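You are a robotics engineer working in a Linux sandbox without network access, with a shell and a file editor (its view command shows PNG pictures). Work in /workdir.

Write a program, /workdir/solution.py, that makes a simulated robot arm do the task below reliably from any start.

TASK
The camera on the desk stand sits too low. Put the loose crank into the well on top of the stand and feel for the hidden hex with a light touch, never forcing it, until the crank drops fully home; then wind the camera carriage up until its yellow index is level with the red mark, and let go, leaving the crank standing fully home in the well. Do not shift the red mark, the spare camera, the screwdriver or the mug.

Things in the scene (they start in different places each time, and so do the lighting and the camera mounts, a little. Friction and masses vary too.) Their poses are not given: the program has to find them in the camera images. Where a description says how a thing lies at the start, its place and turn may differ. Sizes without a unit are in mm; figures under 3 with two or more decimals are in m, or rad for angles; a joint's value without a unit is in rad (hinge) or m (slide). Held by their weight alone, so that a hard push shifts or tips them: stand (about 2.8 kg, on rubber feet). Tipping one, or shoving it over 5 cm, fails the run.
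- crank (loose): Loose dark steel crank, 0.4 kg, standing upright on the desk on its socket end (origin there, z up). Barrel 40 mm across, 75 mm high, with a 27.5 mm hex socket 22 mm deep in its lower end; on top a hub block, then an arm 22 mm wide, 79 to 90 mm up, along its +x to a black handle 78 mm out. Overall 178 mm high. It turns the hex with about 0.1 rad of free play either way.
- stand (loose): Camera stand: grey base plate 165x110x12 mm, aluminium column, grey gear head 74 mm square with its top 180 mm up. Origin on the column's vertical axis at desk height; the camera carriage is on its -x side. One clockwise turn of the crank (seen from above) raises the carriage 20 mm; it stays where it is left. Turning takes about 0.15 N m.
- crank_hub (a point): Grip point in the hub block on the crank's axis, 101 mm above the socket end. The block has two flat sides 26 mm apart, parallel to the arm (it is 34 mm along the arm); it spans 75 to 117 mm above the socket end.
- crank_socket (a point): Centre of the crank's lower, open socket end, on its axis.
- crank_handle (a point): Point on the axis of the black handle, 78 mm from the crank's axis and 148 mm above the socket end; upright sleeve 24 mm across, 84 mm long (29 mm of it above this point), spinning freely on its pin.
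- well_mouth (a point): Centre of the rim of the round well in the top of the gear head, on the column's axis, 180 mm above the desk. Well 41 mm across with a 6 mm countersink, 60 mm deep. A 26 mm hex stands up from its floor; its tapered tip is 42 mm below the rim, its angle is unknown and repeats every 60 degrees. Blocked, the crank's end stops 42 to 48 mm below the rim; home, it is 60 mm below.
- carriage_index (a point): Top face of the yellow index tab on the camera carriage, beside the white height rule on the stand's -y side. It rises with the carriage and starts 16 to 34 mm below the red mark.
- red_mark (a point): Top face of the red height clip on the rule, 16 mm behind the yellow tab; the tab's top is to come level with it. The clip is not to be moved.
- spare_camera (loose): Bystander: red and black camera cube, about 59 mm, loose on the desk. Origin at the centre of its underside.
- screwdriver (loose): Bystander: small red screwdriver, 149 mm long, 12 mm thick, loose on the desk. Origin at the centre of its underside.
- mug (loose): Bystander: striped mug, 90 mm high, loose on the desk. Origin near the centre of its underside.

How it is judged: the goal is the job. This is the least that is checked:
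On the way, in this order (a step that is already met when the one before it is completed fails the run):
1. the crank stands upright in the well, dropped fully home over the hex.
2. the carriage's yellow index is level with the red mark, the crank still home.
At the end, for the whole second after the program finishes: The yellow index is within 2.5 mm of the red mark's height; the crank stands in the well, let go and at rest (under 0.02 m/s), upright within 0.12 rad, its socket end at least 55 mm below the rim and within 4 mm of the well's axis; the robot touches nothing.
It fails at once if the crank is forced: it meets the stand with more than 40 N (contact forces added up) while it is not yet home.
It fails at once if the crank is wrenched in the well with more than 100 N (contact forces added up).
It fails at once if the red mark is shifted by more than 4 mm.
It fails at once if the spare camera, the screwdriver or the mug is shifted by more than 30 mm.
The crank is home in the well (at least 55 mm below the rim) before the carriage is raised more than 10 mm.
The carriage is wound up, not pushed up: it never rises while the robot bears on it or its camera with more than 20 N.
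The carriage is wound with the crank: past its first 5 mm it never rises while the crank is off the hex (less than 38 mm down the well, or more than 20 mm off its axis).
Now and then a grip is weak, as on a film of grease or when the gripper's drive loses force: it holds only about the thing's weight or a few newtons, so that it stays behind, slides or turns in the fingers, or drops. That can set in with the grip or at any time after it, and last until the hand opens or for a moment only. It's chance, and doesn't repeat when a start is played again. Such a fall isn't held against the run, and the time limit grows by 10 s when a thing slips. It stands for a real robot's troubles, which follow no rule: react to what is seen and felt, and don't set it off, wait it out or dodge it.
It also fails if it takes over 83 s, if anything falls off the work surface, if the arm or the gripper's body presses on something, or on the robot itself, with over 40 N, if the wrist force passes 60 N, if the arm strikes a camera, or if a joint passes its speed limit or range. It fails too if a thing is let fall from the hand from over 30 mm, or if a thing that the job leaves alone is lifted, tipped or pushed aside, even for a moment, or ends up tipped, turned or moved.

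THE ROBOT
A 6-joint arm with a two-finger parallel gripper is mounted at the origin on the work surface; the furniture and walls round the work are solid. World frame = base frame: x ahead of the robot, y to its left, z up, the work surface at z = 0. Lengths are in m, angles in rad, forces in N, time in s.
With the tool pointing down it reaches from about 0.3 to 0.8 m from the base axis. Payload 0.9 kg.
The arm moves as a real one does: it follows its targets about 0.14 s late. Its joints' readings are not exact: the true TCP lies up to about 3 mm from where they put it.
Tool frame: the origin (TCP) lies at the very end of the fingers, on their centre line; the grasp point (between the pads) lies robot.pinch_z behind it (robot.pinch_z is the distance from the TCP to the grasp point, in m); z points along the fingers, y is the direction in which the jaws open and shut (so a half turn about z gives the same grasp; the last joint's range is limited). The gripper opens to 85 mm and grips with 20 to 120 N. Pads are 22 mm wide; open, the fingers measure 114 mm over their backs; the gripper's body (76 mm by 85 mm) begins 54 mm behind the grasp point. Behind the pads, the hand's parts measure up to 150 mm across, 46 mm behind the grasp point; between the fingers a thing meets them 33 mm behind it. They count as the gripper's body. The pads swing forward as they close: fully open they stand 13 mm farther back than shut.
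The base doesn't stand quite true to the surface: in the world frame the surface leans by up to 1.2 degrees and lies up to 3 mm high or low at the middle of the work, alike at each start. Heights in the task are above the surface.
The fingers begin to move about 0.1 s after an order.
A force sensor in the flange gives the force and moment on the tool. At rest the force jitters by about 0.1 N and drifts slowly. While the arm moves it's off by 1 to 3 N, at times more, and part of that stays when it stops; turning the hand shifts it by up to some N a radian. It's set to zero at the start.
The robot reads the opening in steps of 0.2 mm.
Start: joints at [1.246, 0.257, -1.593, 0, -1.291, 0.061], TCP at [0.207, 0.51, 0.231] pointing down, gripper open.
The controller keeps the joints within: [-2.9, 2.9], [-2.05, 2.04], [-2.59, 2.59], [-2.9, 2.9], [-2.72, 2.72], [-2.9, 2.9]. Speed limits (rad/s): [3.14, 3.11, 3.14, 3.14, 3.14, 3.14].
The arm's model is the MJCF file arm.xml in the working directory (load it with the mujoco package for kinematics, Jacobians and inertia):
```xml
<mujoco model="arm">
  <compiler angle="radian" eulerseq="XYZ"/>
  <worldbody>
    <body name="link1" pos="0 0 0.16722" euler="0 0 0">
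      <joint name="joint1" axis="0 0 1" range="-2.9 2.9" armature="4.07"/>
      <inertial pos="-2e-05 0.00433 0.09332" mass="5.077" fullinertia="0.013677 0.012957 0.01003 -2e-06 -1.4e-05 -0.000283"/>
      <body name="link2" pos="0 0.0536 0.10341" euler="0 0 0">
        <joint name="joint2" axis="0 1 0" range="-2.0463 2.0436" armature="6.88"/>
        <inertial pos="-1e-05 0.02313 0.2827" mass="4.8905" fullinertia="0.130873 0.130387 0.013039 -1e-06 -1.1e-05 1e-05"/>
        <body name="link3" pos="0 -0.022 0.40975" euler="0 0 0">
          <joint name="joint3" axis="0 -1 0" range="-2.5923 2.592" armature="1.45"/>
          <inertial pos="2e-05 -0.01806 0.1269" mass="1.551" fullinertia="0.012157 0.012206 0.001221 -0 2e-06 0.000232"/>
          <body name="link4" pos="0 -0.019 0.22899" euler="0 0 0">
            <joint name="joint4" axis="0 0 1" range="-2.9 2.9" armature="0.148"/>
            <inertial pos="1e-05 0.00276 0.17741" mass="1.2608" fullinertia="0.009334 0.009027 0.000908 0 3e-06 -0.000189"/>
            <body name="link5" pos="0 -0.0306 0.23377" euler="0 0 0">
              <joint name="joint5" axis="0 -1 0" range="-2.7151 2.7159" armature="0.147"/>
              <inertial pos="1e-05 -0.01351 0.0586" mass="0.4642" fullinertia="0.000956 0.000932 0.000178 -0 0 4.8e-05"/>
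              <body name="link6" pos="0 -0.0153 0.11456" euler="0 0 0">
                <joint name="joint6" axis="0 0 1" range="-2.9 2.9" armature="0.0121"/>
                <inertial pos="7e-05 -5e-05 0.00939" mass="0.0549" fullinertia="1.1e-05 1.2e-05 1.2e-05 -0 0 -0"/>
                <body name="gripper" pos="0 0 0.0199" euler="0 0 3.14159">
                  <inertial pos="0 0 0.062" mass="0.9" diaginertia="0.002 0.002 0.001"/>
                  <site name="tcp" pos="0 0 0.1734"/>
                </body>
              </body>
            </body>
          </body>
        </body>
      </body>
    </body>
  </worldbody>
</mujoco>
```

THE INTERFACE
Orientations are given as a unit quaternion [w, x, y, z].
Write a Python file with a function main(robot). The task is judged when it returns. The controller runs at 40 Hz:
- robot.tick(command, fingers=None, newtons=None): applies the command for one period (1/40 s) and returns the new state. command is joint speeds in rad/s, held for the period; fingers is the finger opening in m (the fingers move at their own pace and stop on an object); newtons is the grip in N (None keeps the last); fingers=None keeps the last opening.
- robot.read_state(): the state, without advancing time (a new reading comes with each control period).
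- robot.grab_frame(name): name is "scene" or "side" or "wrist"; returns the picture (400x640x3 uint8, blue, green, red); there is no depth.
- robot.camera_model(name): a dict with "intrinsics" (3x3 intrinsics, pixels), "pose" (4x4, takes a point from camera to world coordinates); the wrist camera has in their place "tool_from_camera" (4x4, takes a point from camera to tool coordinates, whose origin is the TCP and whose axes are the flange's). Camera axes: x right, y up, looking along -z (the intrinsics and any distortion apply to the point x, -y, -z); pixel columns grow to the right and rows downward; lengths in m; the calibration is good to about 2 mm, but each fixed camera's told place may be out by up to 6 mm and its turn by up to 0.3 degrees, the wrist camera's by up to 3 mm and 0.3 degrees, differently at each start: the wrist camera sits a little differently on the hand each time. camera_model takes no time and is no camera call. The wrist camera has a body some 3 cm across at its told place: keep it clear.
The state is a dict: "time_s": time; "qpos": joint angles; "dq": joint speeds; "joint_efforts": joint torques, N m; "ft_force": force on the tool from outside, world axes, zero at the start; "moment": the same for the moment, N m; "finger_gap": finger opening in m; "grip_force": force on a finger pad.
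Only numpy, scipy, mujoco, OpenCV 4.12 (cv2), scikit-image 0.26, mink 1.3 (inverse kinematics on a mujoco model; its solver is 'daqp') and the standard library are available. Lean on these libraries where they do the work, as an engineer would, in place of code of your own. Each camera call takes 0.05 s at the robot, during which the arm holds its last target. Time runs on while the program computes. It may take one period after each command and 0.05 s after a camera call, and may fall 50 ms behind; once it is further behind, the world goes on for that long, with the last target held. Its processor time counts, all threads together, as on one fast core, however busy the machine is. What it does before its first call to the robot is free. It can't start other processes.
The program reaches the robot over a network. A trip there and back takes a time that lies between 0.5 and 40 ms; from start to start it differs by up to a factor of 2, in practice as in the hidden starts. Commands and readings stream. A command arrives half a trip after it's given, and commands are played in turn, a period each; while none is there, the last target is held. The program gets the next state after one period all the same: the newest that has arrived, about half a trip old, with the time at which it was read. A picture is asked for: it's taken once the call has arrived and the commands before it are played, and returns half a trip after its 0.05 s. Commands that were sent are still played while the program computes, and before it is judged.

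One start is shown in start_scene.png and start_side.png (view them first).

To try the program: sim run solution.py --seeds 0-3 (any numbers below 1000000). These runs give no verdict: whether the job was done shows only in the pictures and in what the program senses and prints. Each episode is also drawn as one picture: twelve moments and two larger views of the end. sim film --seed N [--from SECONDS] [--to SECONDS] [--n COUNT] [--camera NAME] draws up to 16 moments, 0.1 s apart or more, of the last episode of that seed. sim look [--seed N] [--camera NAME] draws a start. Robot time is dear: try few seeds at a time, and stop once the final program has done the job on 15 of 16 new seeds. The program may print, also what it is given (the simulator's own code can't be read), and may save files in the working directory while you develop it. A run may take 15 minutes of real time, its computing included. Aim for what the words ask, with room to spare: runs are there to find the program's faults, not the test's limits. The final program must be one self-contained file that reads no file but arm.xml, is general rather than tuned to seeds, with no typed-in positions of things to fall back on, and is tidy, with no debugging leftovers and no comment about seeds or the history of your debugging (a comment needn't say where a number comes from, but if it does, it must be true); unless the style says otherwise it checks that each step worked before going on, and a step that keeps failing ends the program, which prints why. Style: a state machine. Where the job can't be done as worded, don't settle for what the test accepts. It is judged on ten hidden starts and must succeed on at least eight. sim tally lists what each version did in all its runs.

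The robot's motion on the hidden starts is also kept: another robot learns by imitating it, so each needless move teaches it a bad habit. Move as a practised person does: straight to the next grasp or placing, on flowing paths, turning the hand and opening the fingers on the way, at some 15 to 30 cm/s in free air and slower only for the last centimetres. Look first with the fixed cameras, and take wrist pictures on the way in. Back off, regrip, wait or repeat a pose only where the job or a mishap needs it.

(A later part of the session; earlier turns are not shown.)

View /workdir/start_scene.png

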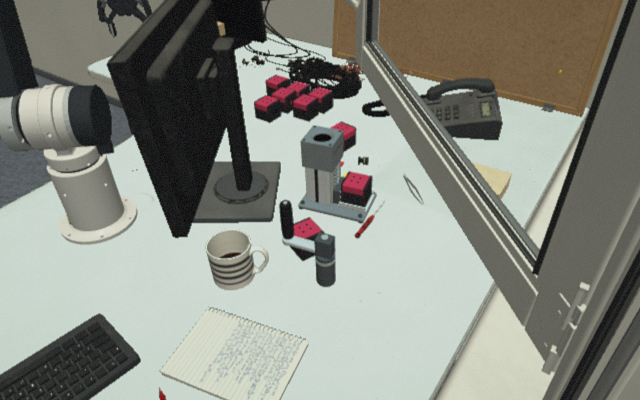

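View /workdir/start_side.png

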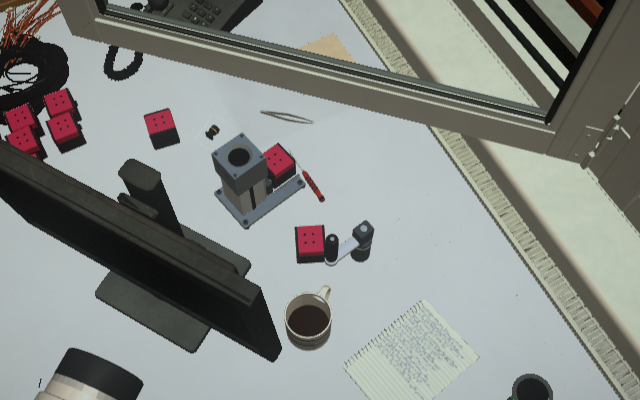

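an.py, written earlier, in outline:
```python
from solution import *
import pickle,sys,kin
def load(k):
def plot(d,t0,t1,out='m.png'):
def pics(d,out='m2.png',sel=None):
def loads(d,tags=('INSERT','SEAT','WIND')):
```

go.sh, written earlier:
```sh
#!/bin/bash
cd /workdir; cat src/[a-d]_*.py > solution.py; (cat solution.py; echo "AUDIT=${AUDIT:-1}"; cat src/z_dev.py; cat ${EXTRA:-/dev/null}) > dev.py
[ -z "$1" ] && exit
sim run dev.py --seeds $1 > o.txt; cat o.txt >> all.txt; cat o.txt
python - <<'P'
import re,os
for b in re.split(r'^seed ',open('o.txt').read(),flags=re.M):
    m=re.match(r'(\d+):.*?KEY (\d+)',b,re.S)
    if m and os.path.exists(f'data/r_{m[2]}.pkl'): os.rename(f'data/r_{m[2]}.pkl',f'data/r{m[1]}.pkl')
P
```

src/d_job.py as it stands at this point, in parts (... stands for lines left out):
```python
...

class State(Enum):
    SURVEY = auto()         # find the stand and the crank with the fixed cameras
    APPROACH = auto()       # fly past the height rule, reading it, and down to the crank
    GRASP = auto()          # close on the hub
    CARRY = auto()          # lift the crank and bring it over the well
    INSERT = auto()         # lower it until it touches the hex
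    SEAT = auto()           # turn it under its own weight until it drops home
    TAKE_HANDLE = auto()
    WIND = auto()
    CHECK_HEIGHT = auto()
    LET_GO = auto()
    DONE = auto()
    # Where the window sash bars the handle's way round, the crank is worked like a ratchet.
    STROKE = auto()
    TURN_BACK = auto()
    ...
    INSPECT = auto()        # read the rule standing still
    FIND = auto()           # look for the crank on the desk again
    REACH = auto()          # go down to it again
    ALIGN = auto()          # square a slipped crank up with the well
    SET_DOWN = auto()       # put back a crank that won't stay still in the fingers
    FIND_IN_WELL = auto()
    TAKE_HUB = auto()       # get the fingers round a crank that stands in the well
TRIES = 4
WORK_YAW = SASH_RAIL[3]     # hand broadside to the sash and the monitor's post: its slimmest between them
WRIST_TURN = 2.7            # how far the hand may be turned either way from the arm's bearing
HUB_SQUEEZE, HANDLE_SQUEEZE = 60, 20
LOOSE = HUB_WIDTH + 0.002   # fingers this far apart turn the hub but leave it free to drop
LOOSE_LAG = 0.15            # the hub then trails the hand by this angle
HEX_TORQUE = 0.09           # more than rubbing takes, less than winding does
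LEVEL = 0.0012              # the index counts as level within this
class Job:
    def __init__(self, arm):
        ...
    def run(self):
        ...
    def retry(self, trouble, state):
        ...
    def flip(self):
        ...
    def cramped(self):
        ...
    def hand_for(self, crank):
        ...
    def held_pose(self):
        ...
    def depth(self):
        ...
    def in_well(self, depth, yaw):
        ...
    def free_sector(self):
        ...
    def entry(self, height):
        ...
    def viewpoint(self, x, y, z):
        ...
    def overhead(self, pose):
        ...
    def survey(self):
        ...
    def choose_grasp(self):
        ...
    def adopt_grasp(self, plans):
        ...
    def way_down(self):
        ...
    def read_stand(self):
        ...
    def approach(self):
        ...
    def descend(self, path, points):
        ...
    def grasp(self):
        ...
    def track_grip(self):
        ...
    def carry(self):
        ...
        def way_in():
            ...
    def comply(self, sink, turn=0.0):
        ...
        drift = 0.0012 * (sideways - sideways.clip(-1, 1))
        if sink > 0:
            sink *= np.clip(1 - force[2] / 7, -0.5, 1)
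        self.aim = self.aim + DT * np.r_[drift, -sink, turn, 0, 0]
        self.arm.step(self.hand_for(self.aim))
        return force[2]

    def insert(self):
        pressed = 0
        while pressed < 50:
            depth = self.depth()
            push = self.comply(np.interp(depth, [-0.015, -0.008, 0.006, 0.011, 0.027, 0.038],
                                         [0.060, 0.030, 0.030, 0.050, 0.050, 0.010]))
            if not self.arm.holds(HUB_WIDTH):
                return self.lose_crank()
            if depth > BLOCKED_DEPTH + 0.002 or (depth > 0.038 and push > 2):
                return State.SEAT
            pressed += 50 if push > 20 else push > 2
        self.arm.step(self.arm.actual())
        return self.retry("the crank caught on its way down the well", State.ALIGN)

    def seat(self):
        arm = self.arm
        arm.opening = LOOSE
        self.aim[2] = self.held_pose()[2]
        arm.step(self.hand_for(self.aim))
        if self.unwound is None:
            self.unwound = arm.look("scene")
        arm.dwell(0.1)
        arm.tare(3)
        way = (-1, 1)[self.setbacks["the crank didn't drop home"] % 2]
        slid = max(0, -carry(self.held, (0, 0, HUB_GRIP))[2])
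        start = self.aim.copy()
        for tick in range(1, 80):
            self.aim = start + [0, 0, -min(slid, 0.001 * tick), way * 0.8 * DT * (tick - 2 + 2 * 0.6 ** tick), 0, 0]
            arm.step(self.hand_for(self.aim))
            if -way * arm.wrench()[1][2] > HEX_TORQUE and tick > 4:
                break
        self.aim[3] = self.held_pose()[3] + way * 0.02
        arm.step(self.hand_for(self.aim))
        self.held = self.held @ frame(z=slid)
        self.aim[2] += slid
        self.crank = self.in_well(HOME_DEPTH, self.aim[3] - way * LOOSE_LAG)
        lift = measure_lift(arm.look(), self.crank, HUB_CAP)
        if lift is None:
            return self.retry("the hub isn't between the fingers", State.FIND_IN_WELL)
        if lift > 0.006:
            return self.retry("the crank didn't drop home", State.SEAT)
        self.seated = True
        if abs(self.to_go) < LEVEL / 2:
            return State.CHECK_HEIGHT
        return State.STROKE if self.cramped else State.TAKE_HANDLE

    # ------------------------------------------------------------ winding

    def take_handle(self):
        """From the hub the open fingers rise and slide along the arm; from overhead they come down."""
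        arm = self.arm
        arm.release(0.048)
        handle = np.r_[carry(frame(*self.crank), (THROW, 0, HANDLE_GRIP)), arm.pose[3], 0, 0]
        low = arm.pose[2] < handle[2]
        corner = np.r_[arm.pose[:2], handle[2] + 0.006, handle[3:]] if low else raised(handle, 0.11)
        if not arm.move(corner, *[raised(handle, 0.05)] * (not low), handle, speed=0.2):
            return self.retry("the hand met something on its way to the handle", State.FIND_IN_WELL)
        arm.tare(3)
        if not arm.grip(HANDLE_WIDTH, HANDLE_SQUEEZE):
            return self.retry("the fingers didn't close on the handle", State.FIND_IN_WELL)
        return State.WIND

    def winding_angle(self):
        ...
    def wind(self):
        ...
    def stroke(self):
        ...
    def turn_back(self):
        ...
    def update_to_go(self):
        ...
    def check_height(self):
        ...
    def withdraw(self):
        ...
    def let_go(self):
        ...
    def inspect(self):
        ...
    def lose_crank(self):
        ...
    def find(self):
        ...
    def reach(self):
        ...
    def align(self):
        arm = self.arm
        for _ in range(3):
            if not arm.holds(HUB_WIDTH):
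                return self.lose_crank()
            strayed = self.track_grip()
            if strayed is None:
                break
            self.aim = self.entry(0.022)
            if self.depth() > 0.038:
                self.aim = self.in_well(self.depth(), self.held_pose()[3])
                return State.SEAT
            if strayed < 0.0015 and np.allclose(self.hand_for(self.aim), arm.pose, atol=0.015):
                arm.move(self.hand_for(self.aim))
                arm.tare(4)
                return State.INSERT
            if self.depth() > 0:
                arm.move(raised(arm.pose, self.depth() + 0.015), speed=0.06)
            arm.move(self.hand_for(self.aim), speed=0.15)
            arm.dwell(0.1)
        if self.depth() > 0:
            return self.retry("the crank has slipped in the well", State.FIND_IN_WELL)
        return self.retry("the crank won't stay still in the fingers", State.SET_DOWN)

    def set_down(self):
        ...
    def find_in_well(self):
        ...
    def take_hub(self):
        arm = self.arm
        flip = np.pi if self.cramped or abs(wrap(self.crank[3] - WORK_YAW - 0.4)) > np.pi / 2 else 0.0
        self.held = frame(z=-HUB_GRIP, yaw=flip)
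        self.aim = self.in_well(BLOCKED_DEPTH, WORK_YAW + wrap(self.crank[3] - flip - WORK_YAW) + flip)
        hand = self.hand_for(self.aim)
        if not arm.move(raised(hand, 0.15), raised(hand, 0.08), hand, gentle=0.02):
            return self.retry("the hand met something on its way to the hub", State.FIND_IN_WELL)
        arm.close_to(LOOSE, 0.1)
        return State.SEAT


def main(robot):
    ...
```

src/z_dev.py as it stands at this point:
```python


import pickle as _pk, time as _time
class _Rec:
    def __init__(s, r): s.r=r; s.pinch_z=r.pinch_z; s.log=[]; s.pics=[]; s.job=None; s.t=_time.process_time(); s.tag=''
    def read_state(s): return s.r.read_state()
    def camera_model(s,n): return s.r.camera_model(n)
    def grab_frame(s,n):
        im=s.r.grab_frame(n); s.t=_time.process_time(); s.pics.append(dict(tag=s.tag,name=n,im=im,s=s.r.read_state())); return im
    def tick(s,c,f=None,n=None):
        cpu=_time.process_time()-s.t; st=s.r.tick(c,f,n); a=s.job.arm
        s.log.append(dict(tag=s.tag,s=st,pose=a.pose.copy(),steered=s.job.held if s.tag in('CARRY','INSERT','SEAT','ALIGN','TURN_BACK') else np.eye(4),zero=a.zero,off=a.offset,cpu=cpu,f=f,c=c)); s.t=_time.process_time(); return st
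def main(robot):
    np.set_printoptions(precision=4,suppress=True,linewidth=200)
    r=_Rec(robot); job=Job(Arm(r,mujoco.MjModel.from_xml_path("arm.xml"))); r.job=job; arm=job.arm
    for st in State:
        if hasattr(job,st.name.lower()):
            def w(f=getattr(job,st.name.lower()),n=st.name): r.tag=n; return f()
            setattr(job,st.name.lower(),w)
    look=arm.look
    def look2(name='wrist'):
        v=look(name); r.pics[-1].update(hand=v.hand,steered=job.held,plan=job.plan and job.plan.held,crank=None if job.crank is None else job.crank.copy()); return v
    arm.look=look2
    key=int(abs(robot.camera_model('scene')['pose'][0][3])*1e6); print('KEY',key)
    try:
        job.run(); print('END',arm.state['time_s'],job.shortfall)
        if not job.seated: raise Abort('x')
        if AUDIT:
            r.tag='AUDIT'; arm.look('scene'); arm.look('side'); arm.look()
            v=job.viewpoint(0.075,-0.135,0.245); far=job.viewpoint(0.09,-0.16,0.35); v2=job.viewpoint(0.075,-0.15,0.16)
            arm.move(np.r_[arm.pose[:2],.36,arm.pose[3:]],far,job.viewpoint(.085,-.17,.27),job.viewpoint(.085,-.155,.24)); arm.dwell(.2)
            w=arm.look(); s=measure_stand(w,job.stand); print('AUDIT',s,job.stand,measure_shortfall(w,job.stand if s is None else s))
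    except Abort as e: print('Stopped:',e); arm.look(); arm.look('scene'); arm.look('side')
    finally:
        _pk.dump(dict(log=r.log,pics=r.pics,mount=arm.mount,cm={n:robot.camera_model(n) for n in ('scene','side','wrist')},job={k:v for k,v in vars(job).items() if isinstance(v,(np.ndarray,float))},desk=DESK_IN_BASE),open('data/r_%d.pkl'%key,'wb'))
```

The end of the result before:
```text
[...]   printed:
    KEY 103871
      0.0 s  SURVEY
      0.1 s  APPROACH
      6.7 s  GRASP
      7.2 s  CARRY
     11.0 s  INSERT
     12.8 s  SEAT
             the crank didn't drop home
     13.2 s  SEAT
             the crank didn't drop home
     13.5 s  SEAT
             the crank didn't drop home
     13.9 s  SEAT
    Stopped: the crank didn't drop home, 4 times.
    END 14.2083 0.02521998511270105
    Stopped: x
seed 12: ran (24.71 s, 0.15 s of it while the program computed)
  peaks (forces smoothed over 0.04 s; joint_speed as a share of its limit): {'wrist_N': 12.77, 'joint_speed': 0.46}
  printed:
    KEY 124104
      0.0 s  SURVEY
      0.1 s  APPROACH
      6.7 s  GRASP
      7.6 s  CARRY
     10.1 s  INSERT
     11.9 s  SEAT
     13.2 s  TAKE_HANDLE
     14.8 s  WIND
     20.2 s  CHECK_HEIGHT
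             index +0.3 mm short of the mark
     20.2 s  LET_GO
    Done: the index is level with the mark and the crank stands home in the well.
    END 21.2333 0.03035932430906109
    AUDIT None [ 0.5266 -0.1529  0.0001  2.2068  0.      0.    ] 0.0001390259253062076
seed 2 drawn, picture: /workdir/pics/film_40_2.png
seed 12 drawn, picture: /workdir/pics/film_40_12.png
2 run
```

```bash
cd /workdir && python an.py 2 9 14.3 CARRY SEAT
```

View /workdir/m2.png

View /workdir/m.png

```text
cpu [0.015, 0.015, 0.015, 0.032, 0.047, 0.052, 0.054, 0.125] 0.0
```

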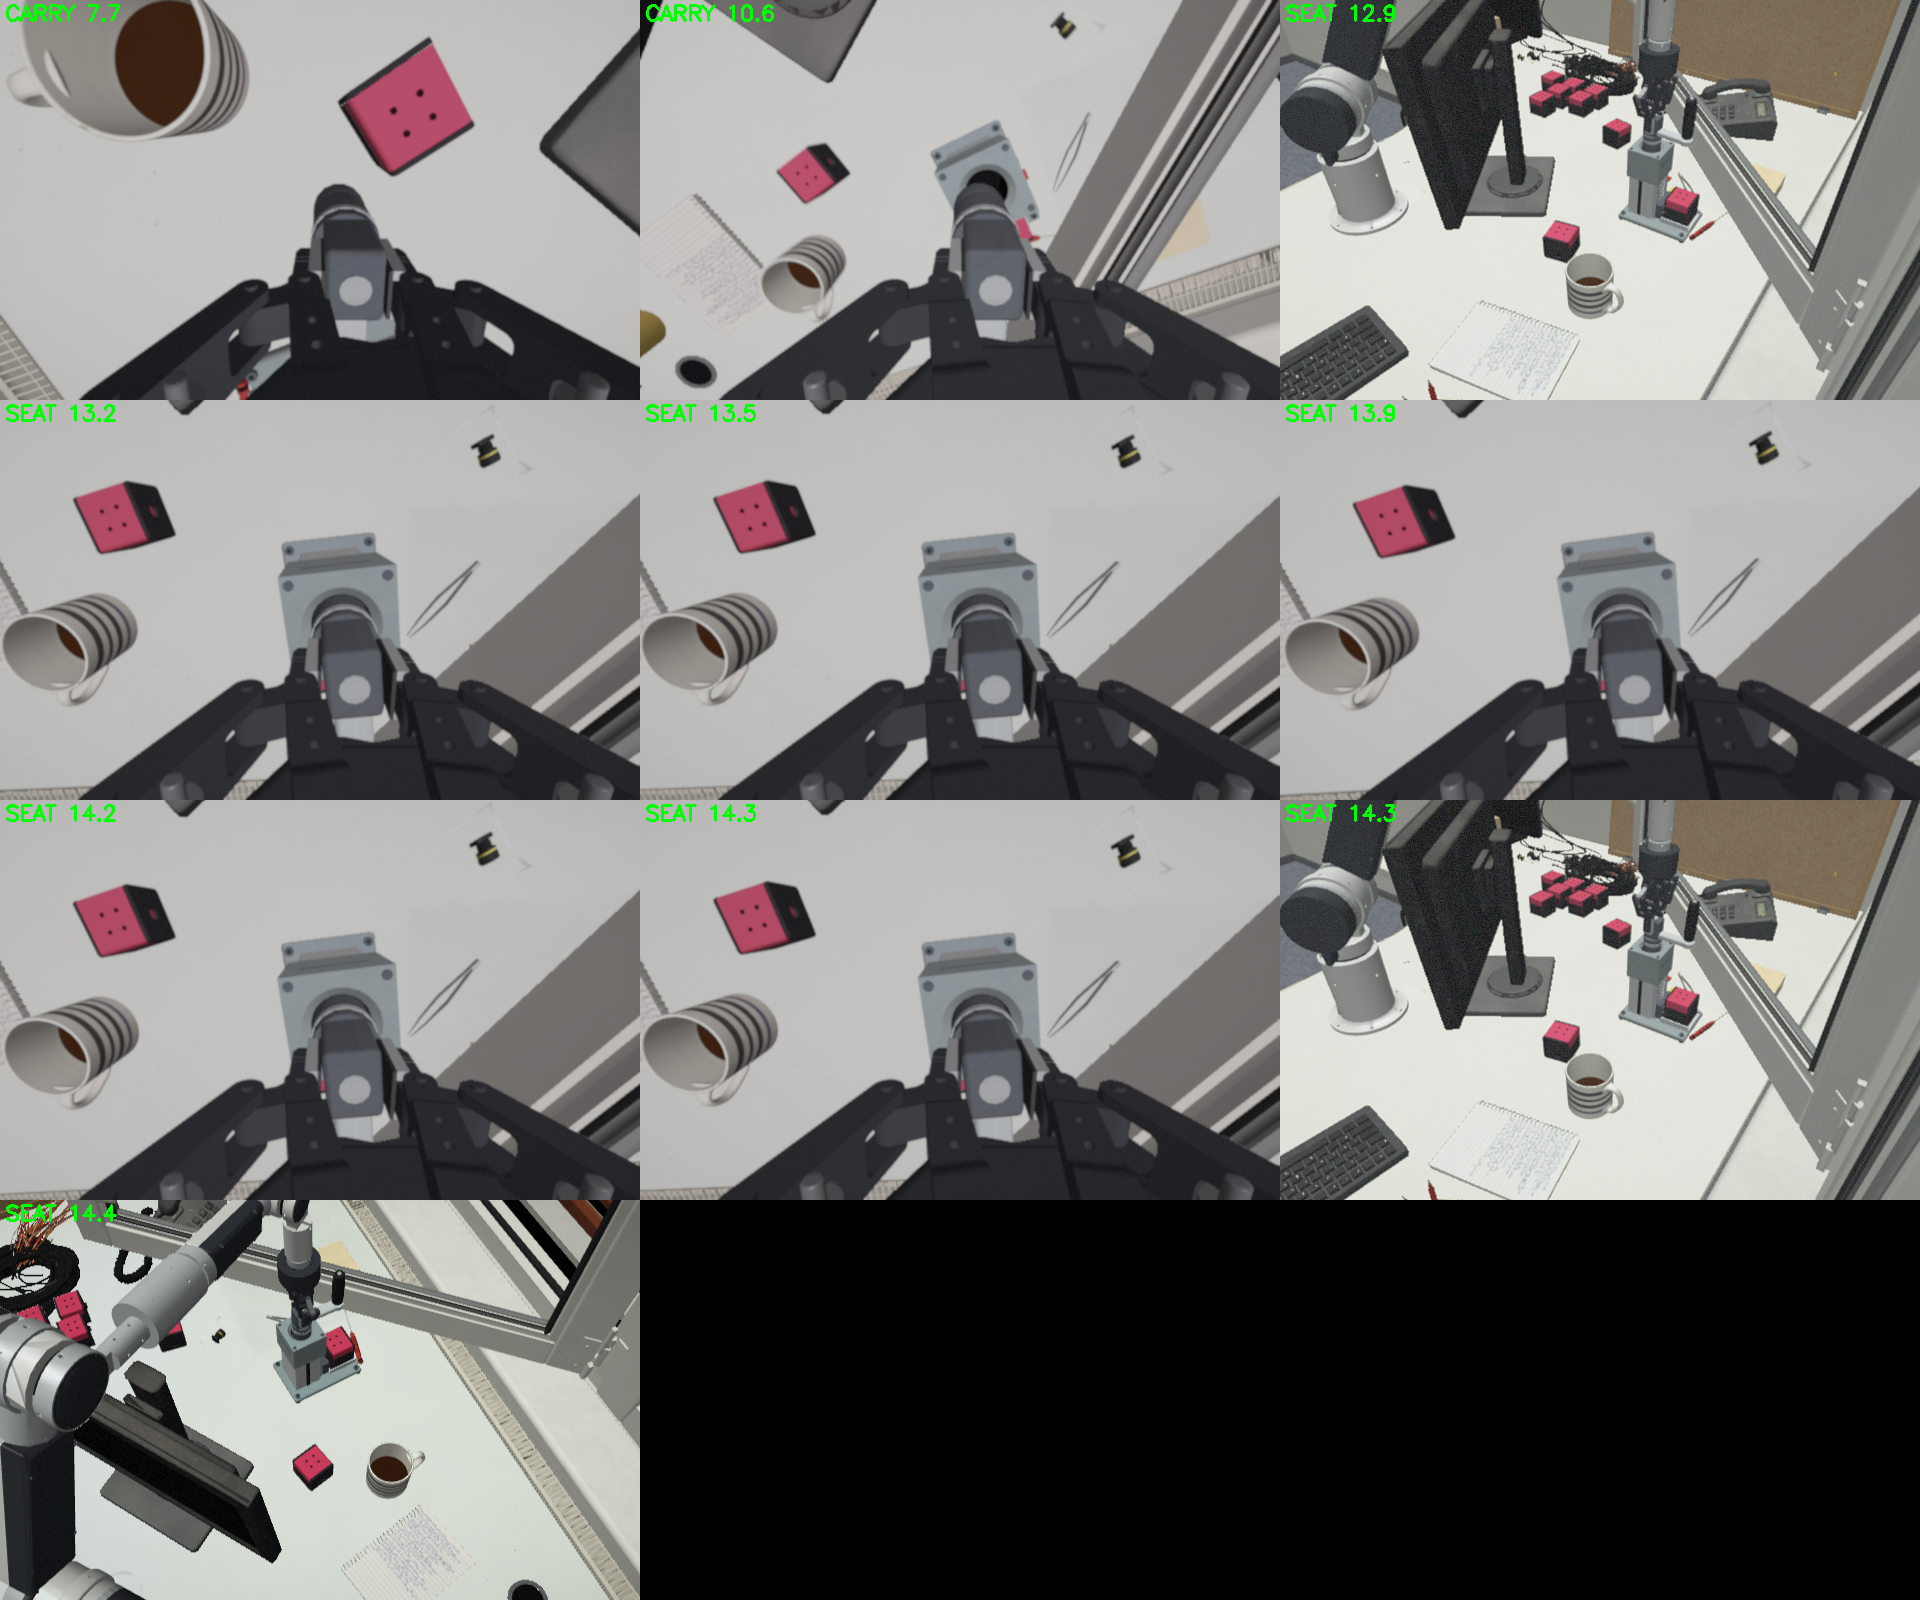

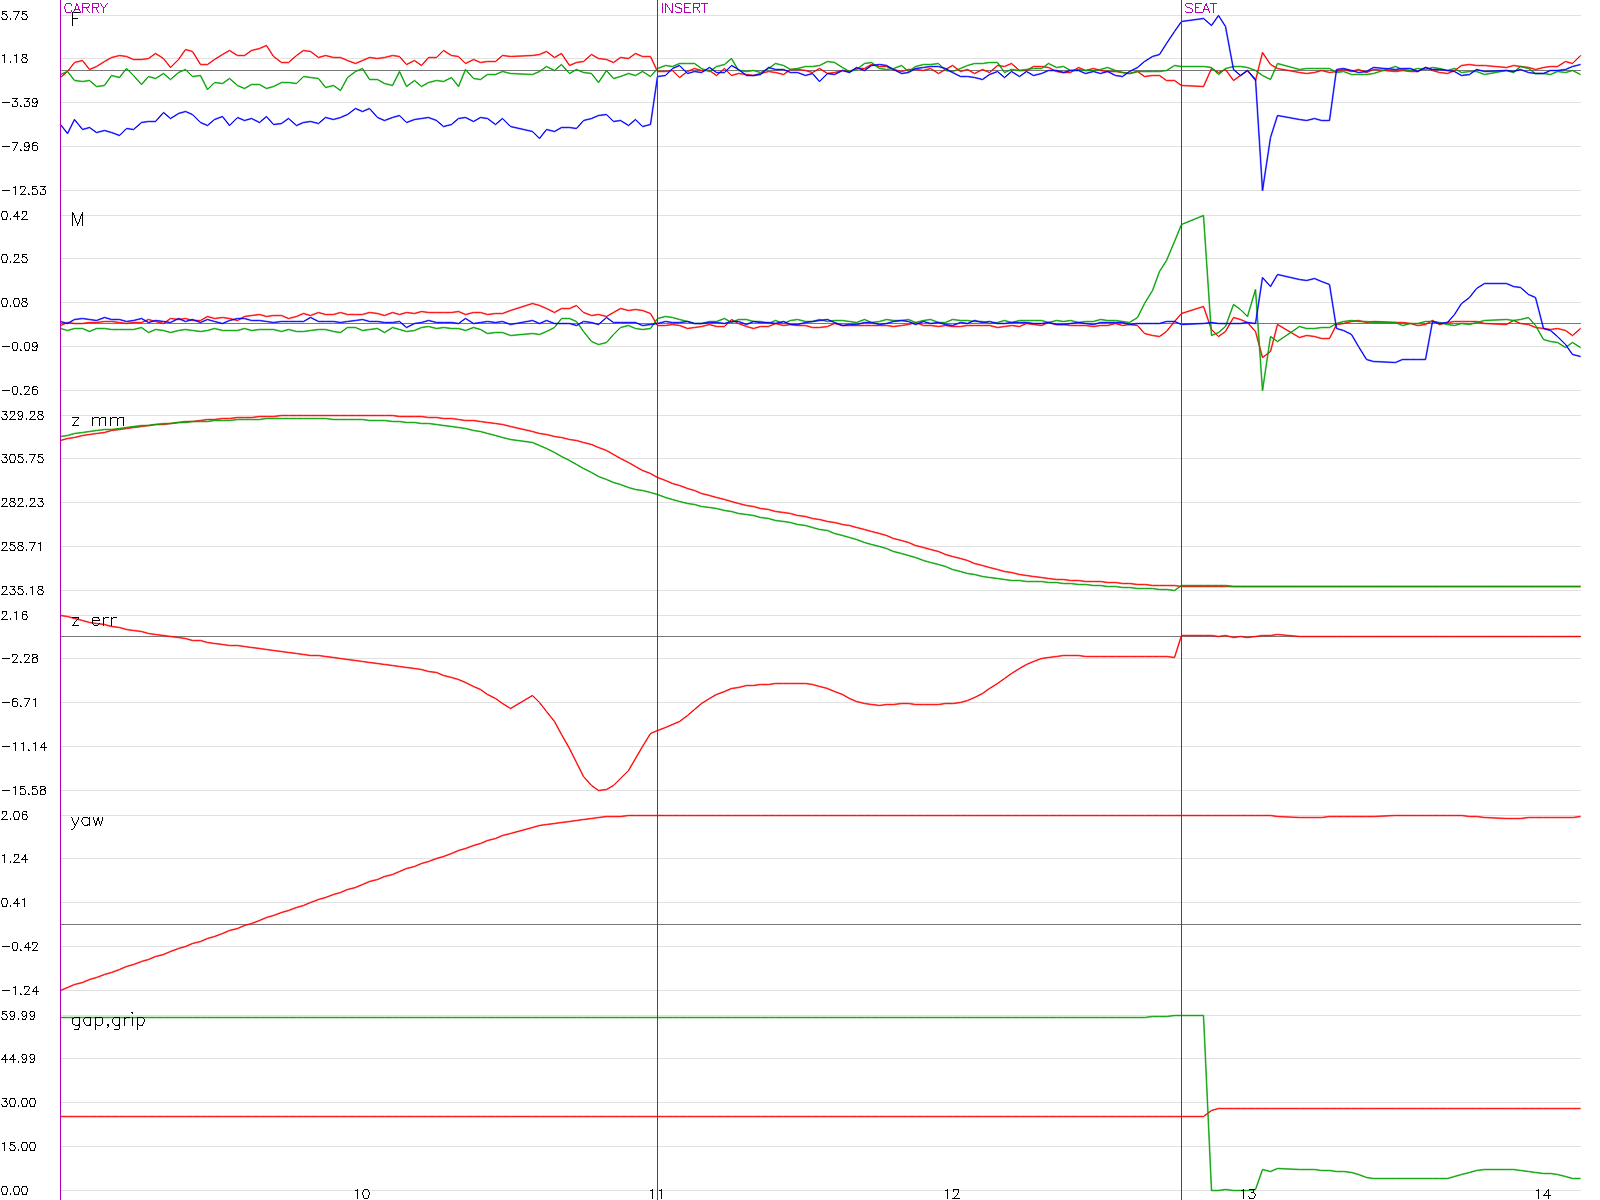

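```bash
cd /workdir && python - <<'E'
s=open('src/d_job.py').read()
a=s.index("    def insert(self):");b=s.index("    # ------------------------------------------------------------ winding")
s=s[:a]+'''    def insert(self):
        """Sink the crank, slowly past the rim and onto the hex."""
        push = pressing = 0
        while push < 20 and pressing < 1.2:
            depth = self.depth()
            push = self.comply(np.interp(depth, [-0.015, -0.008, 0.006, 0.011, 0.027, 0.038],
                                         [0.060, 0.030, 0.030, 0.050, 0.050, 0.010]))
            if not self.arm.holds(HUB_WIDTH):
                return self.lose_crank()
            if depth > BLOCKED_DEPTH + 0.002 or (depth > 0.038 and push > 2):
                return State.LOOSEN
            pressing += DT * (push > 2)
        self.arm.step(self.arm.actual())
        return self.retry("the crank caught on its way down the well", State.ALIGN)

    def loosen(self):
        """Leave the crank resting on the hex, the fingers loosely round its hub."""
        arm = self.arm
        arm.opening = LOOSE
        self.aim[2] = self.held_pose()[2]
        arm.step(self.hand_for(self.aim))
        if self.unwound is None:
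            self.unwound = arm.look("scene")
        arm.dwell(0.1)
        slid = -carry(self.held, (0, 0, HUB_GRIP))[2]
        if slid > 0.003:
            self.held = self.held @ frame(z=slid)
            arm.move(self.hand_for(self.aim))
        return State.SEAT

    def feel_round(self, angle):
        """Turn the hand until the hex resists, by `angle` at most; tells whether it did."""
        start, way = self.aim[3], np.sign(angle)
        for travel in ramp(THROW * angle, 0.065, 0.7):
            self.aim[3] = start + travel / THROW
            self.arm.step(self.hand_for(self.aim))
            if -way * self.arm.wrench()[1][2] > HEX_TORQUE:
                self.aim[3] = self.held_pose()[3] + way * 0.02
                self.arm.step(self.hand_for(self.aim))
                return True
        return False

    def seat(self):
        engaged = self.feel_round(-1.6)
        self.crank = self.in_well(HOME_DEPTH, self.aim[3] + LOOSE_LAG)
        lift = measure_lift(self.arm.look(), self.crank, HUB_CAP)
        if lift is None:
            return self.retry("the hub isn't between the fingers", State.FIND_IN_WELL)
        if lift > 0.005:
            # The hex's taper can wedge the hub against the pads; turning back frees it.
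            self.feel_round(0.3 if engaged else 1.6)
            return self.retry("the crank didn't drop home", State.SEAT)
        self.seated = True
        if abs(self.to_go) < LEVEL / 2:
            return State.CHECK_HEIGHT
        return State.STROKE if self.cramped else State.TAKE_HANDLE

'''+s[b:]
s=s.replace('''    SEAT = auto()           # turn''','''    LOOSEN = auto()         # leave it resting there
    SEAT = auto()           # turn''')
s=s.replace('''                self.aim = self.in_well(self.depth(), self.held_pose()[3])
                return State.SEAT''','''                self.aim = self.in_well(self.depth(), self.held_pose()[3])
                return State.LOOSEN''')
s=s.replace('''        arm.close_to(LOOSE, 0.1)
        return State.SEAT''','''        arm.tare(3)
        arm.close_to(LOOSE, 0.1)
        return State.LOOSEN''')
open('src/d_job.py','w').write(s)
E
sed -i "s/'CARRY','INSERT','SEAT',/'CARRY','INSERT','LOOSEN','SEAT',/" src/z_dev.py; ./go.sh 2
```

```text
seed 2: ran (31.72 s, 0.06 s of it while the program computed)
  peaks (forces smoothed over 0.04 s; joint_speed as a share of its limit): {'wrist_N': 10.18, 'joint_speed': 0.58}
  printed:
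    KEY 103871
      0.0 s  SURVEY
      0.1 s  APPROACH
      6.7 s  GRASP
      7.2 s  CARRY
     11.0 s  INSERT
     12.8 s  LOOSEN
     12.9 s  SEAT
             the crank didn't drop home
     13.8 s  SEAT
     14.5 s  STROKE
     17.9 s  TURN_BACK
     22.5 s  INSERT
     23.1 s  LOOSEN
     23.7 s  SEAT
     24.7 s  STROKE
     27.1 s  CHECK_HEIGHT
             index +0.8 mm short of the mark
     27.2 s  LET_GO
    Done: the index is level with the mark and the crank stands home in the well.
    END 28.2 0.025215423083979775
    AUDIT None [ 0.5831 -0.275   0.0006  2.1531  0.      0.    ] 0.00043557298408740397
seed 2 drawn, picture: /workdir/pics/film_41_2.png
1 run
```

```bash
cd /workdir && python an.py 2 12 28.2 SEAT TURN_BACK LET_GO AUDIT
```

View /workdir/m.png

View /workdir/pics/film_41_2.png

```text
cpu [0.019, 0.02, 0.023, 0.032, 0.036, 0.042, 0.047, 0.121] 0.0
```

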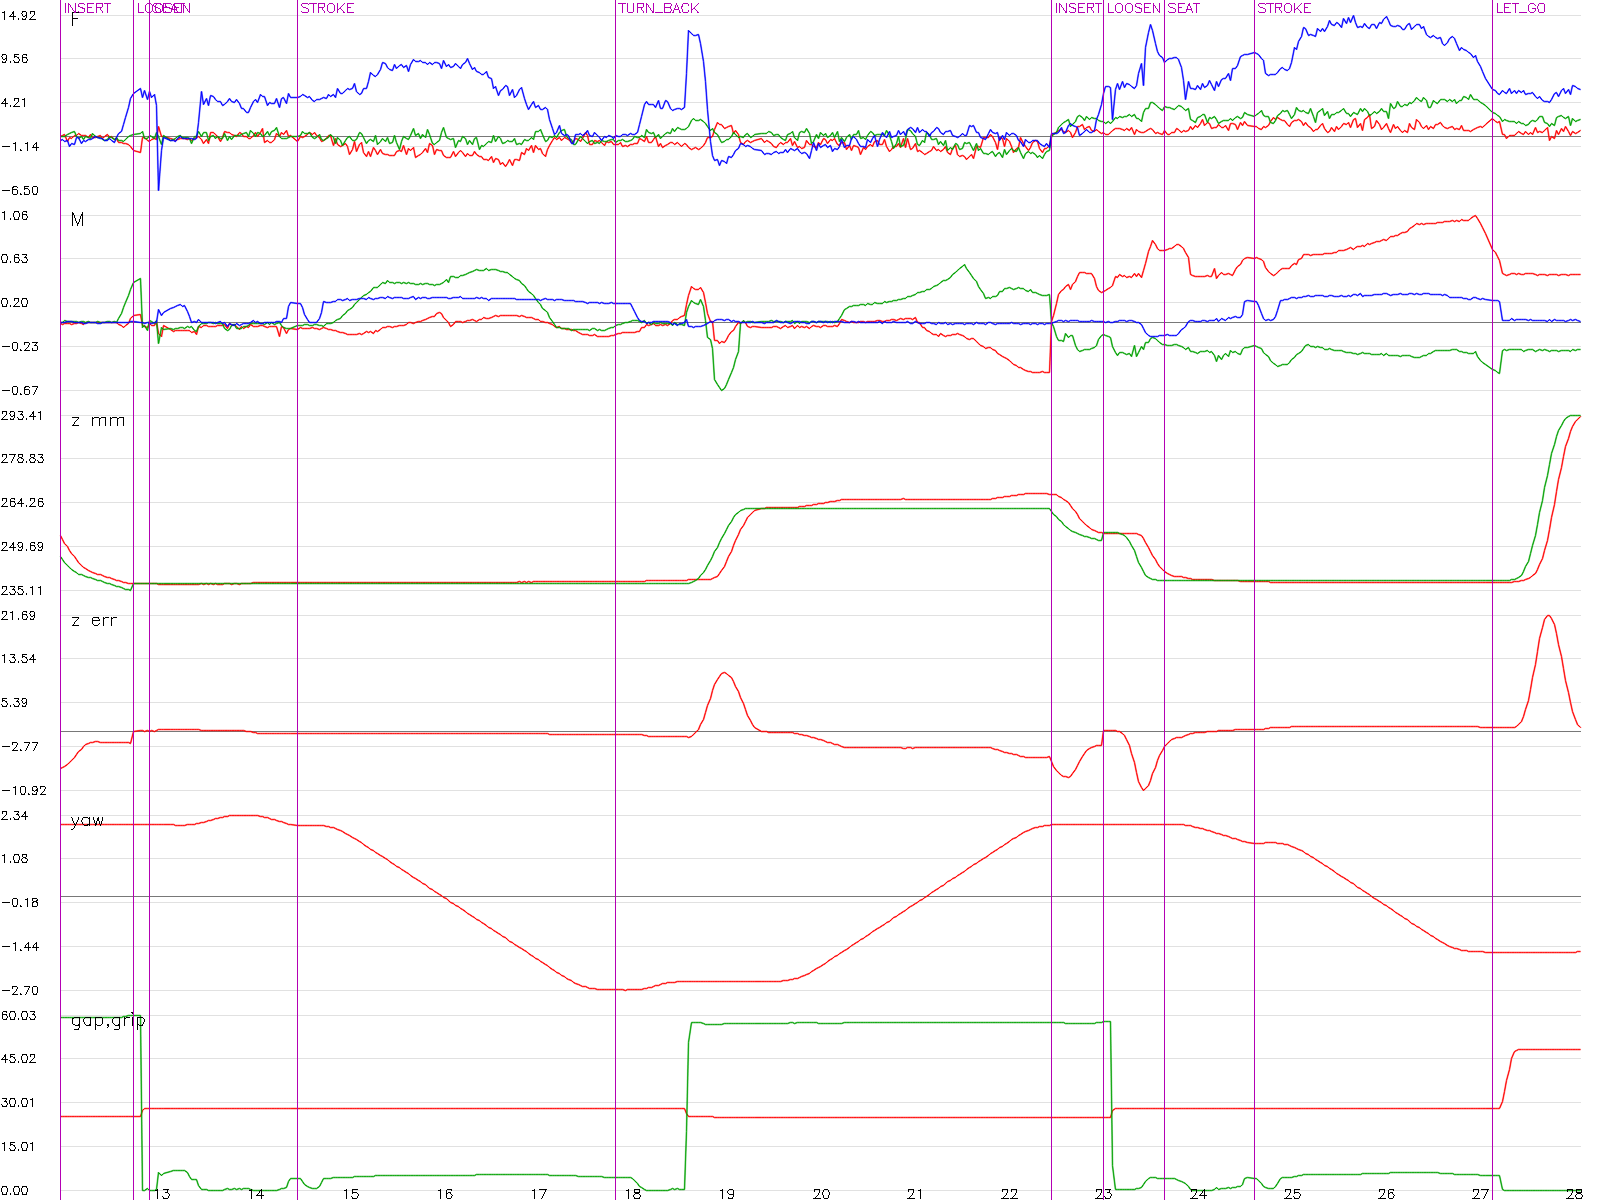

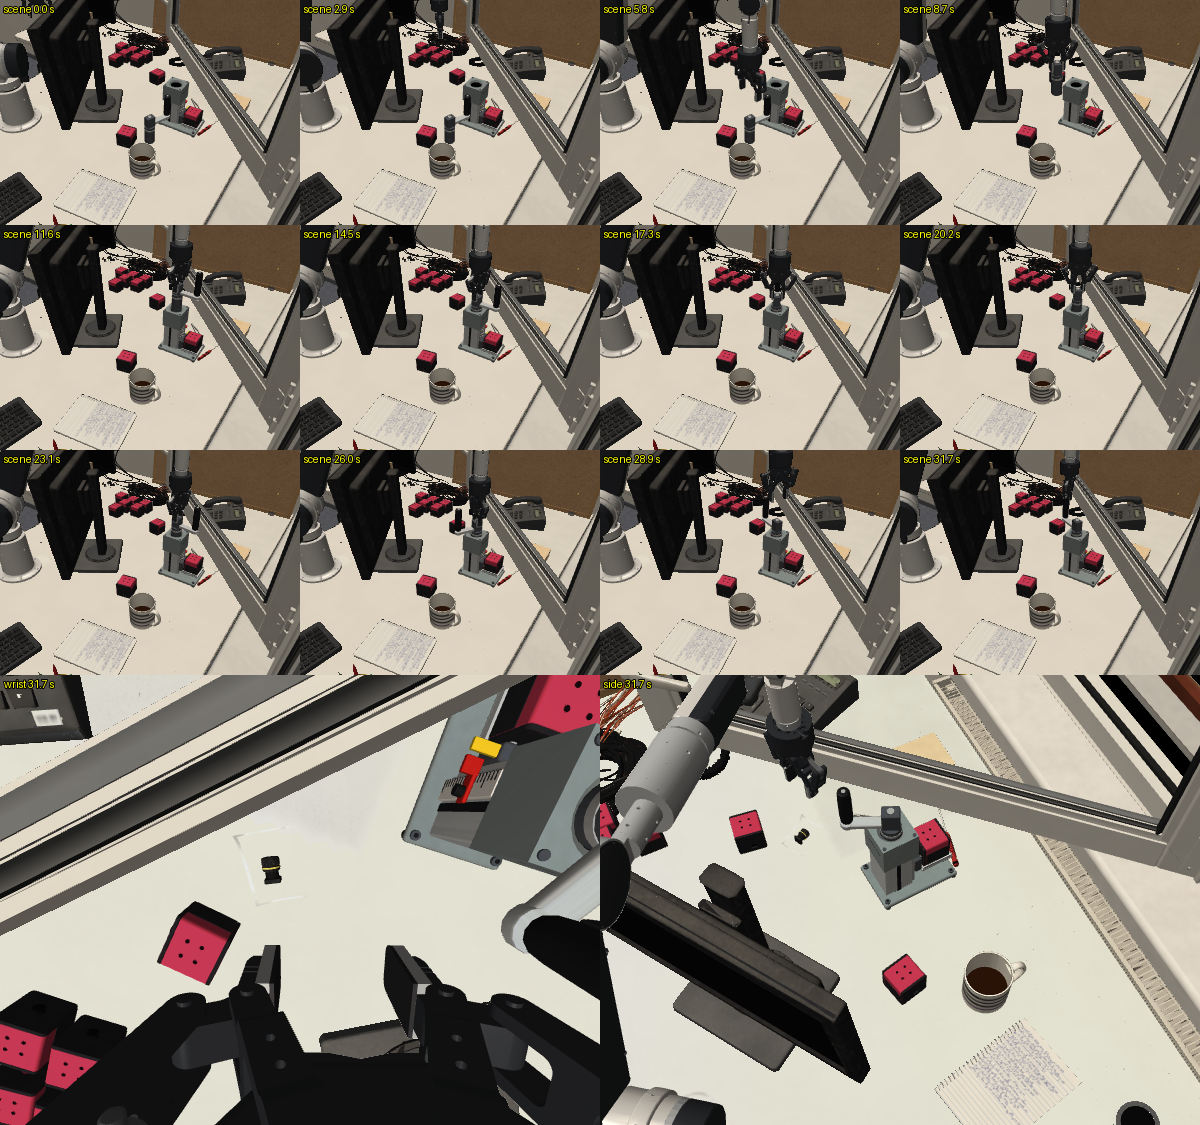

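```bash
cd /workdir && python - <<'E'
from an import *
d=load(2);L=d['log']
q=np.array(L[0]['s']['qpos']);tg=d['pics'][0]['s']['qpos']+np.cumsum([l['c'] for l in L],axis=0)*DT
DK=np.linalg.inv(frame(*d['desk']));TH=frame(z=-.0187)@np.diag([1.,-1,-1,1])
np.set_printoptions(precision=1)
for l,t in list(zip(L,tg))[::6]:
    if 17.5<l['t']<24: print(l['tag'][:4],'%.2f'%l['t'],(l['s']['qpos']-t)*1e3,(l['act']-l['pose'])*1e3,(pose_of(DK@kin.fk(t+JOINT_TRIM)@TH,l['pose'][3])-l['pose'])*1e3,l['pose'][:3]*1e3,l['s']['joint_efforts'])
E
```

```text
STRO 17.54 [   0.2   -2.2   -1.8    0.6    1.9 -113.9] [  0.    0.3   0.5 114.   -2.3   0.3] [-0. -0. -0. -0.  0. -0.] [ 583.5 -274.6  237.3] [  3.7 -19.4  18.8  -1.1  -1.    0.4]
STRO 17.69 [  0.3  -1.8  -1.3   0.5   1.5 -33. ] [ 0.1  0.3  0.5 33.2 -2.   0.2] [-0. -0. -0. -0.  0. -0.] [ 583.5 -274.6  237.3] [  3.4 -19.4  18.8  -1.   -1.1   0.4]
STRO 17.84 [ 0.3 -1.4 -0.8  0.6  0.9 -5.4] [ 0.1  0.3  0.5  5.6 -1.6  0.1] [-0. -0. -0. -0.  0. -0.] [ 583.5 -274.6  237.3] [  3.2 -19.4  19.   -1.2  -1.    0.4]
TURN 17.99 [ 0.3 -0.9  0.   0.5  0.2  2. ] [ 0.2  0.3  0.5 -1.9 -1.2 -0.1] [-0. -0. -0. -0.  0. -0.] [ 583.5 -274.6  237.3] [  2.9 -19.4  19.   -1.3  -1.    0.4]
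TURN 18.14 [ 0.2 -0.4  0.7  0.7 -0.3 50.8] [  0.3   0.2   0.5 -50.9  -1.   -0.3] [-0. -0. -0. -0.  0. -0.] [ 583.5 -274.6  237.3] [  2.7 -19.4  18.9  -1.5  -0.9  -0.2]
TURN 18.29 [ -0.    0.    2.2   1.   -1.  103.7] [   0.6    0.     0.9 -104.    -1.5   -0.5] [-0. -0. -0. -0.  0. -0.] [ 583.4 -274.5  237.3] [  3.1 -20.7  17.1  -1.6  -0.7  -0.3]
TURN 18.44 [-0.2  0.2  2.5  1.2 -1.3 55.4] [  0.6  -0.    0.9 -55.8  -1.3  -0.7] [-0. -0. -0. -0.  0. -0.] [ 583.4 -274.5  237.3] [  3.4 -21.8  16.3  -1.7  -0.5  -0.2]
TURN 18.59 [-0.1  0.3  2.5  0.9 -1.3 10.8] [  0.6  -0.1   0.9 -11.2  -1.2  -0.5] [-0. -0. -0. -0.  0. -0.] [ 583.4 -274.5  237.3] [  3.5 -22.7  15.2  -1.7  -0.3  -0.2]
TURN 18.74 [-0.1  0.5  2.1 -0.  -0.3  2. ] [ 0.6 -0.4  0.7 -2.1 -1.2  0.5] [-0. -0. -0. -0.  0. -0.] [ 583.4 -274.5  237.8] [  3.6 -23.8  13.9  -1.5  -0.1  -0.3]
TURN 18.89 [-0.2  3.8 -5.2  0.   9.8  0.7] [ 0.6 -0.4 -4.8 -0.9 -0.7  0.2] [-0. -0. -0. -0.  0. -0.] [ 583.4 -274.4  243.4] [  3.7 -29.8  17.6  -1.5  -1.1  -0.2]
TURN 19.04 [ -0.2   8.2 -12.1   0.   17.2   0.2] [ -0.   -0.2 -10.7  -0.4   2.8  -1.2] [-0. -0. -0. -0.  0. -0.] [ 583.5 -274.4  252.3] [  4.  -45.4  20.   -1.5  -2.   -0.2]
TURN 19.19 [ -0.3   5.7 -10.5  -0.   13.9   0.1] [-0.2 -0.2 -8.4 -0.4  2.1 -0.9] [-0. -0. -0. -0.  0. -0.] [ 583.7 -274.4  260.2] [  4.5 -40.7  19.3  -1.5  -1.4  -0.2]
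TURN 19.34 [-0.4  1.2 -2.9 -0.   3.5  0.1] [-0.2 -0.2 -2.1 -0.5  0.6 -0.2] [-0. -0. -0. -0.  0. -0.] [ 583.8 -274.4  262.3] [  4.9 -38.8  19.   -1.6  -0.8  -0.2]
TURN 19.54 [-0.4 -0.1  0.1 -0.  -0.1  4. ] [-0.1 -0.2  0.1 -4.4 -0.1  0. ] [-0. -0. -0. -0.  0. -0.] [ 583.8 -274.4  262.3] [  5.5 -40.6  19.9  -1.6  -0.9  -0.2]
TURN 19.69 [-0.3  0.1  0.7  0.1 -0.6 50.5] [  0.   -0.2   0.2 -50.9  -0.1  -0.1] [-0. -0. -0. -0.  0. -0.] [ 583.7 -274.4  262.3] [  5.1 -41.5  19.9  -1.6  -0.8  -0.2]
TURN 19.84 [ -0.1   0.6   1.8   0.4  -1.6 142. ] [   0.2   -0.     0.4 -142.1    0.2   -0.5] [-0. -0. -0. -0.  0. -0.] [ 583.7 -274.3  262.3] [  4.9 -41.   18.9  -1.7  -0.6  -0.3]
TURN 19.99 [  0.    0.8   3.6   0.5  -3.2 215.6] [   0.4   -0.     1.1 -215.7    0.2   -0.6] [-0. -0. -0. -0.  0. -0.] [ 583.5 -274.2  262.3] [  5.  -40.9  16.7  -1.8  -0.1  -0.3]
TURN 20.14 [  0.2   0.9   5.3   0.4  -4.9 234.6] [   0.6   -0.     1.9 -234.5    0.2   -0.5] [-0. -0. -0. -0.  0. -0.] [ 583.3 -274.2  262.3] [  4.9 -40.8  14.1  -1.8   0.5  -0.3]
TURN 20.29 [  0.5   0.8   6.9  -0.1  -6.2 237.4] [   0.9   -0.     2.7 -237.     0.     0.1] [-0. -0. -0. -0.  0. -0.] [ 583.2 -274.2  262.3] [  4.5 -40.7  11.6  -1.7   1.   -0.3]
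TURN 20.44 [  1.    0.6   7.4  -0.8  -6.4 238. ] [   1.    -0.     3.  -236.9   -0.1    0.9] [-0. -0. -0. -0.  0. -0.] [ 583.  -274.2  262.3] [  3.6 -40.6  11.4  -1.5   1.1  -0.3]
TURN 20.59 [  1.6   0.4   7.   -1.8  -6.1 238.2] [   1.     0.2    3.  -236.3    0.3    1.8] [-0. -0. -0. -0.  0. -0.] [ 582.8 -274.3  262.3] [  2.4 -40.6  11.5  -1.2   1.2  -0.3]
TURN 20.74 [  2.4   0.1   6.5  -2.9  -5.8 238.3] [   1.1    0.3    3.  -235.5    0.5    2.8] [-0. -0. -0. -0.  0. -0.] [ 582.7 -274.4  262.3] [  1.  -40.6  11.5  -0.8   1.2  -0.3]
TURN 20.89 [  3.1  -0.2   6.1  -4.1  -5.5 238.4] [   1.1    0.5    3.1 -234.5    0.8    4. ] [-0. -0. -0. -0.  0. -0.] [ 582.6 -274.5  262.3] [ -0.6 -40.5  11.6  -0.3   1.2  -0.3]
TURN 21.04 [  4.   -0.5   5.5  -5.3  -5.1 238.4] [   1.1    0.7    3.1 -233.5    1.     5.1] [-0. -0. -0. -0.  0. -0.] [ 582.6 -274.7  262.3] [ -2.3 -40.3  11.9   0.1   1.2  -0.3]
TURN 21.19 [  4.7  -1.1   4.7  -5.8  -4.3 238.4] [   1.2    1.     3.1 -232.6    0.7    5.7] [-0. -0. -0. -0.  0. -0.] [ 582.5 -274.9  262.3] [ -3.8 -38.9  12.9   0.3   1.   -0.3]
TURN 21.34 [  5.3  -1.8   3.5  -6.   -3.1 238.3] [   1.3    1.3    3.  -231.8    0.1    6.2] [-0. -0. -0. -0.  0. -0.] [ 582.5 -275.1  262.3] [ -5.2 -36.8  14.4   0.5   0.6  -0.3]
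TURN 21.49 [  5.2  -2.7   2.2  -5.9  -1.7 238.1] [   1.1    1.3    3.  -231.8   -0.7    6.5] [-0. -0. -0. -0.  0. -0.] [ 582.5 -275.2  262.3] [ -4.3 -34.2  16.2   0.5   0.1  -0.3]
TURN 21.64 [  5.   -3.5   1.   -5.8  -0.4 238. ] [   1.     1.2    3.  -231.9   -1.7    6.8] [-0. -0. -0. -0.  0. -0.] [ 582.5 -275.3  262.3] [ -4.1 -31.5  18.1   0.6  -0.3  -0.3]
TURN 21.79 [  4.8  -4.5  -0.3  -5.6   0.3 237.7] [   0.8    1.3    3.  -231.9   -2.1    6.7] [-0. -0. -0. -0.  0. -0.] [ 582.5 -275.4  262.3] [ -4.2 -28.8  20.    0.6  -0.6  -0.3]
TURN 21.94 [  4.5  -5.7  -1.2  -5.2   0.8 237.4] [   0.5    1.3    3.3 -231.9   -2.9    6.7] [-0. -0. -0. -0.  0. -0.] [ 582.7 -275.5  262.3] [ -4.1 -25.2  20.3   0.5  -0.7  -0.3]
TURN 22.09 [  4.2  -6.8  -1.   -4.7   0.4 229.7] [   0.5    1.3    4.1 -224.6   -3.9    6.6] [-0. -0. -0. -0.  0. -0.] [ 582.8 -275.5  262.3] [ -3.6 -21.6  20.3   0.4  -0.6  -0.3]
TURN 22.24 [  4.   -7.4  -0.5  -4.1   0.1 168.1] [   0.6    1.3    4.7 -163.3   -4.9    6.4] [-0. -0. -0. -0.  0. -0.] [ 582.9 -275.6  262.3] [ -3.1 -19.1  20.2   0.2  -0.7  -0.3]
TURN 22.39 [ 4.1 -7.3  0.  -3.9 -0.1 74.2] [  0.7   1.3   4.8 -69.3  -5.1   6.3] [-0. -0. -0. -0.  0. -0.] [ 582.9 -275.7  262.3] [ -3.1 -20.1  20.   -0.   -0.8  -0.2]
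INSE 22.54 [ 4.3 -7.4  1.7 -3.9 -2.2 15.1] [  0.9   1.4   5.7 -10.1  -5.    6.1] [-0. -0. -0. -0.  0. -0.] [ 582.9 -275.8  261.4] [ -4.5 -18.3  19.9   0.2  -0.8  -0.2]
INSE 22.69 [  3.   -6.4   9.4  -2.6 -11.7   1.8] [ 0.8  1.   8.5  1.7 -2.8  3.9] [-0. -0. -0. -0.  0. -0.] [ 582.9 -275.8  256.4] [ -4.7 -19.2  11.3   0.4   1.3  -0.2]
INSE 22.84 [ 1.3 -2.9  8.  -0.8 -6.9  0.1] [ 1.3  0.1  5.5  1.4 -3.4  2.2] [-0. -0. -0. -0.  0. -0.] [ 582.9 -275.8  253.5] [ -4.8 -21.1  11.4   0.1   0.9  -0.2]
INSE 22.99 [ 0.4 -1.2  4.3 -0.4 -3.8 -0.3] [ 0.6 -0.1  2.7  0.7 -1.4  1. ] [-0. -0. -0. -0.  0. -0.] [ 582.9 -275.6  252.2] [ -4.9 -20.9  11.3   0.2   0.9  -0.2]
LOOS 23.14 [-0.   0.  -0.3 -0.5  2.9 -0.3] [ 0.6 -0.4 -0.1  0.4 -2.2  1.4] [-0. -0. -0. -0.  0. -0.] [ 582.9 -275.6  254.2] [ -4.5 -20.7  10.8   0.2   0.7  -0.1]
LOOS 23.29 [-0.  -0.2  0.4 -0.4  2.1 -0.3] [ 0.6 -0.4  0.3  0.4 -2.3  1.4] [-0. -0. -0. -0.  0. -0.] [ 582.9 -275.6  253.7] [ -4.6 -22.2  12.7   0.3  -0.5  -0.1]
LOOS 23.44 [ -0.   -4.2  11.   -0.4 -12.7  -0.3] [ 0.5 -0.4  7.7  0.4 -2.1  1.3] [-0. -0. -0. -0.  0. -0.] [ 582.9 -275.6  246.3] [ -4.6 -16.4   7.5   0.4   0.8  -0. ]
LOOS 23.59 [ -0.   -6.   11.6  -0.2 -13.5  -0.1] [ 0.7 -0.4  9.1  0.2 -3.7  1.7] [-0. -0. -0. -0.  0. -0.] [ 582.9 -275.6  238.9] [ -4.6 -12.1   6.    0.4   1.2   0. ]
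SEAT 23.74 [-0.  -2.1  3.2  0.3 -3.6 -0.4] [ 0.3 -0.1  2.8  0.3 -1.7  0.4] [-0. -0. -0. -0.  0. -0.] [ 582.9 -275.6  238.4] [ -4.6 -16.5   8.4   0.2   1.1   0. ]
SEAT 23.89 [  0.1  -0.8   1.4   0.2  -1.2 -29.7] [ 0.3 -0.   1.2 29.7 -1.1  0.2] [-0. -0. -0. -0.  0. -0.] [ 582.9 -275.6  238.4] [ -4.6 -15.6   7.9   0.1   1.2   0.1]
```

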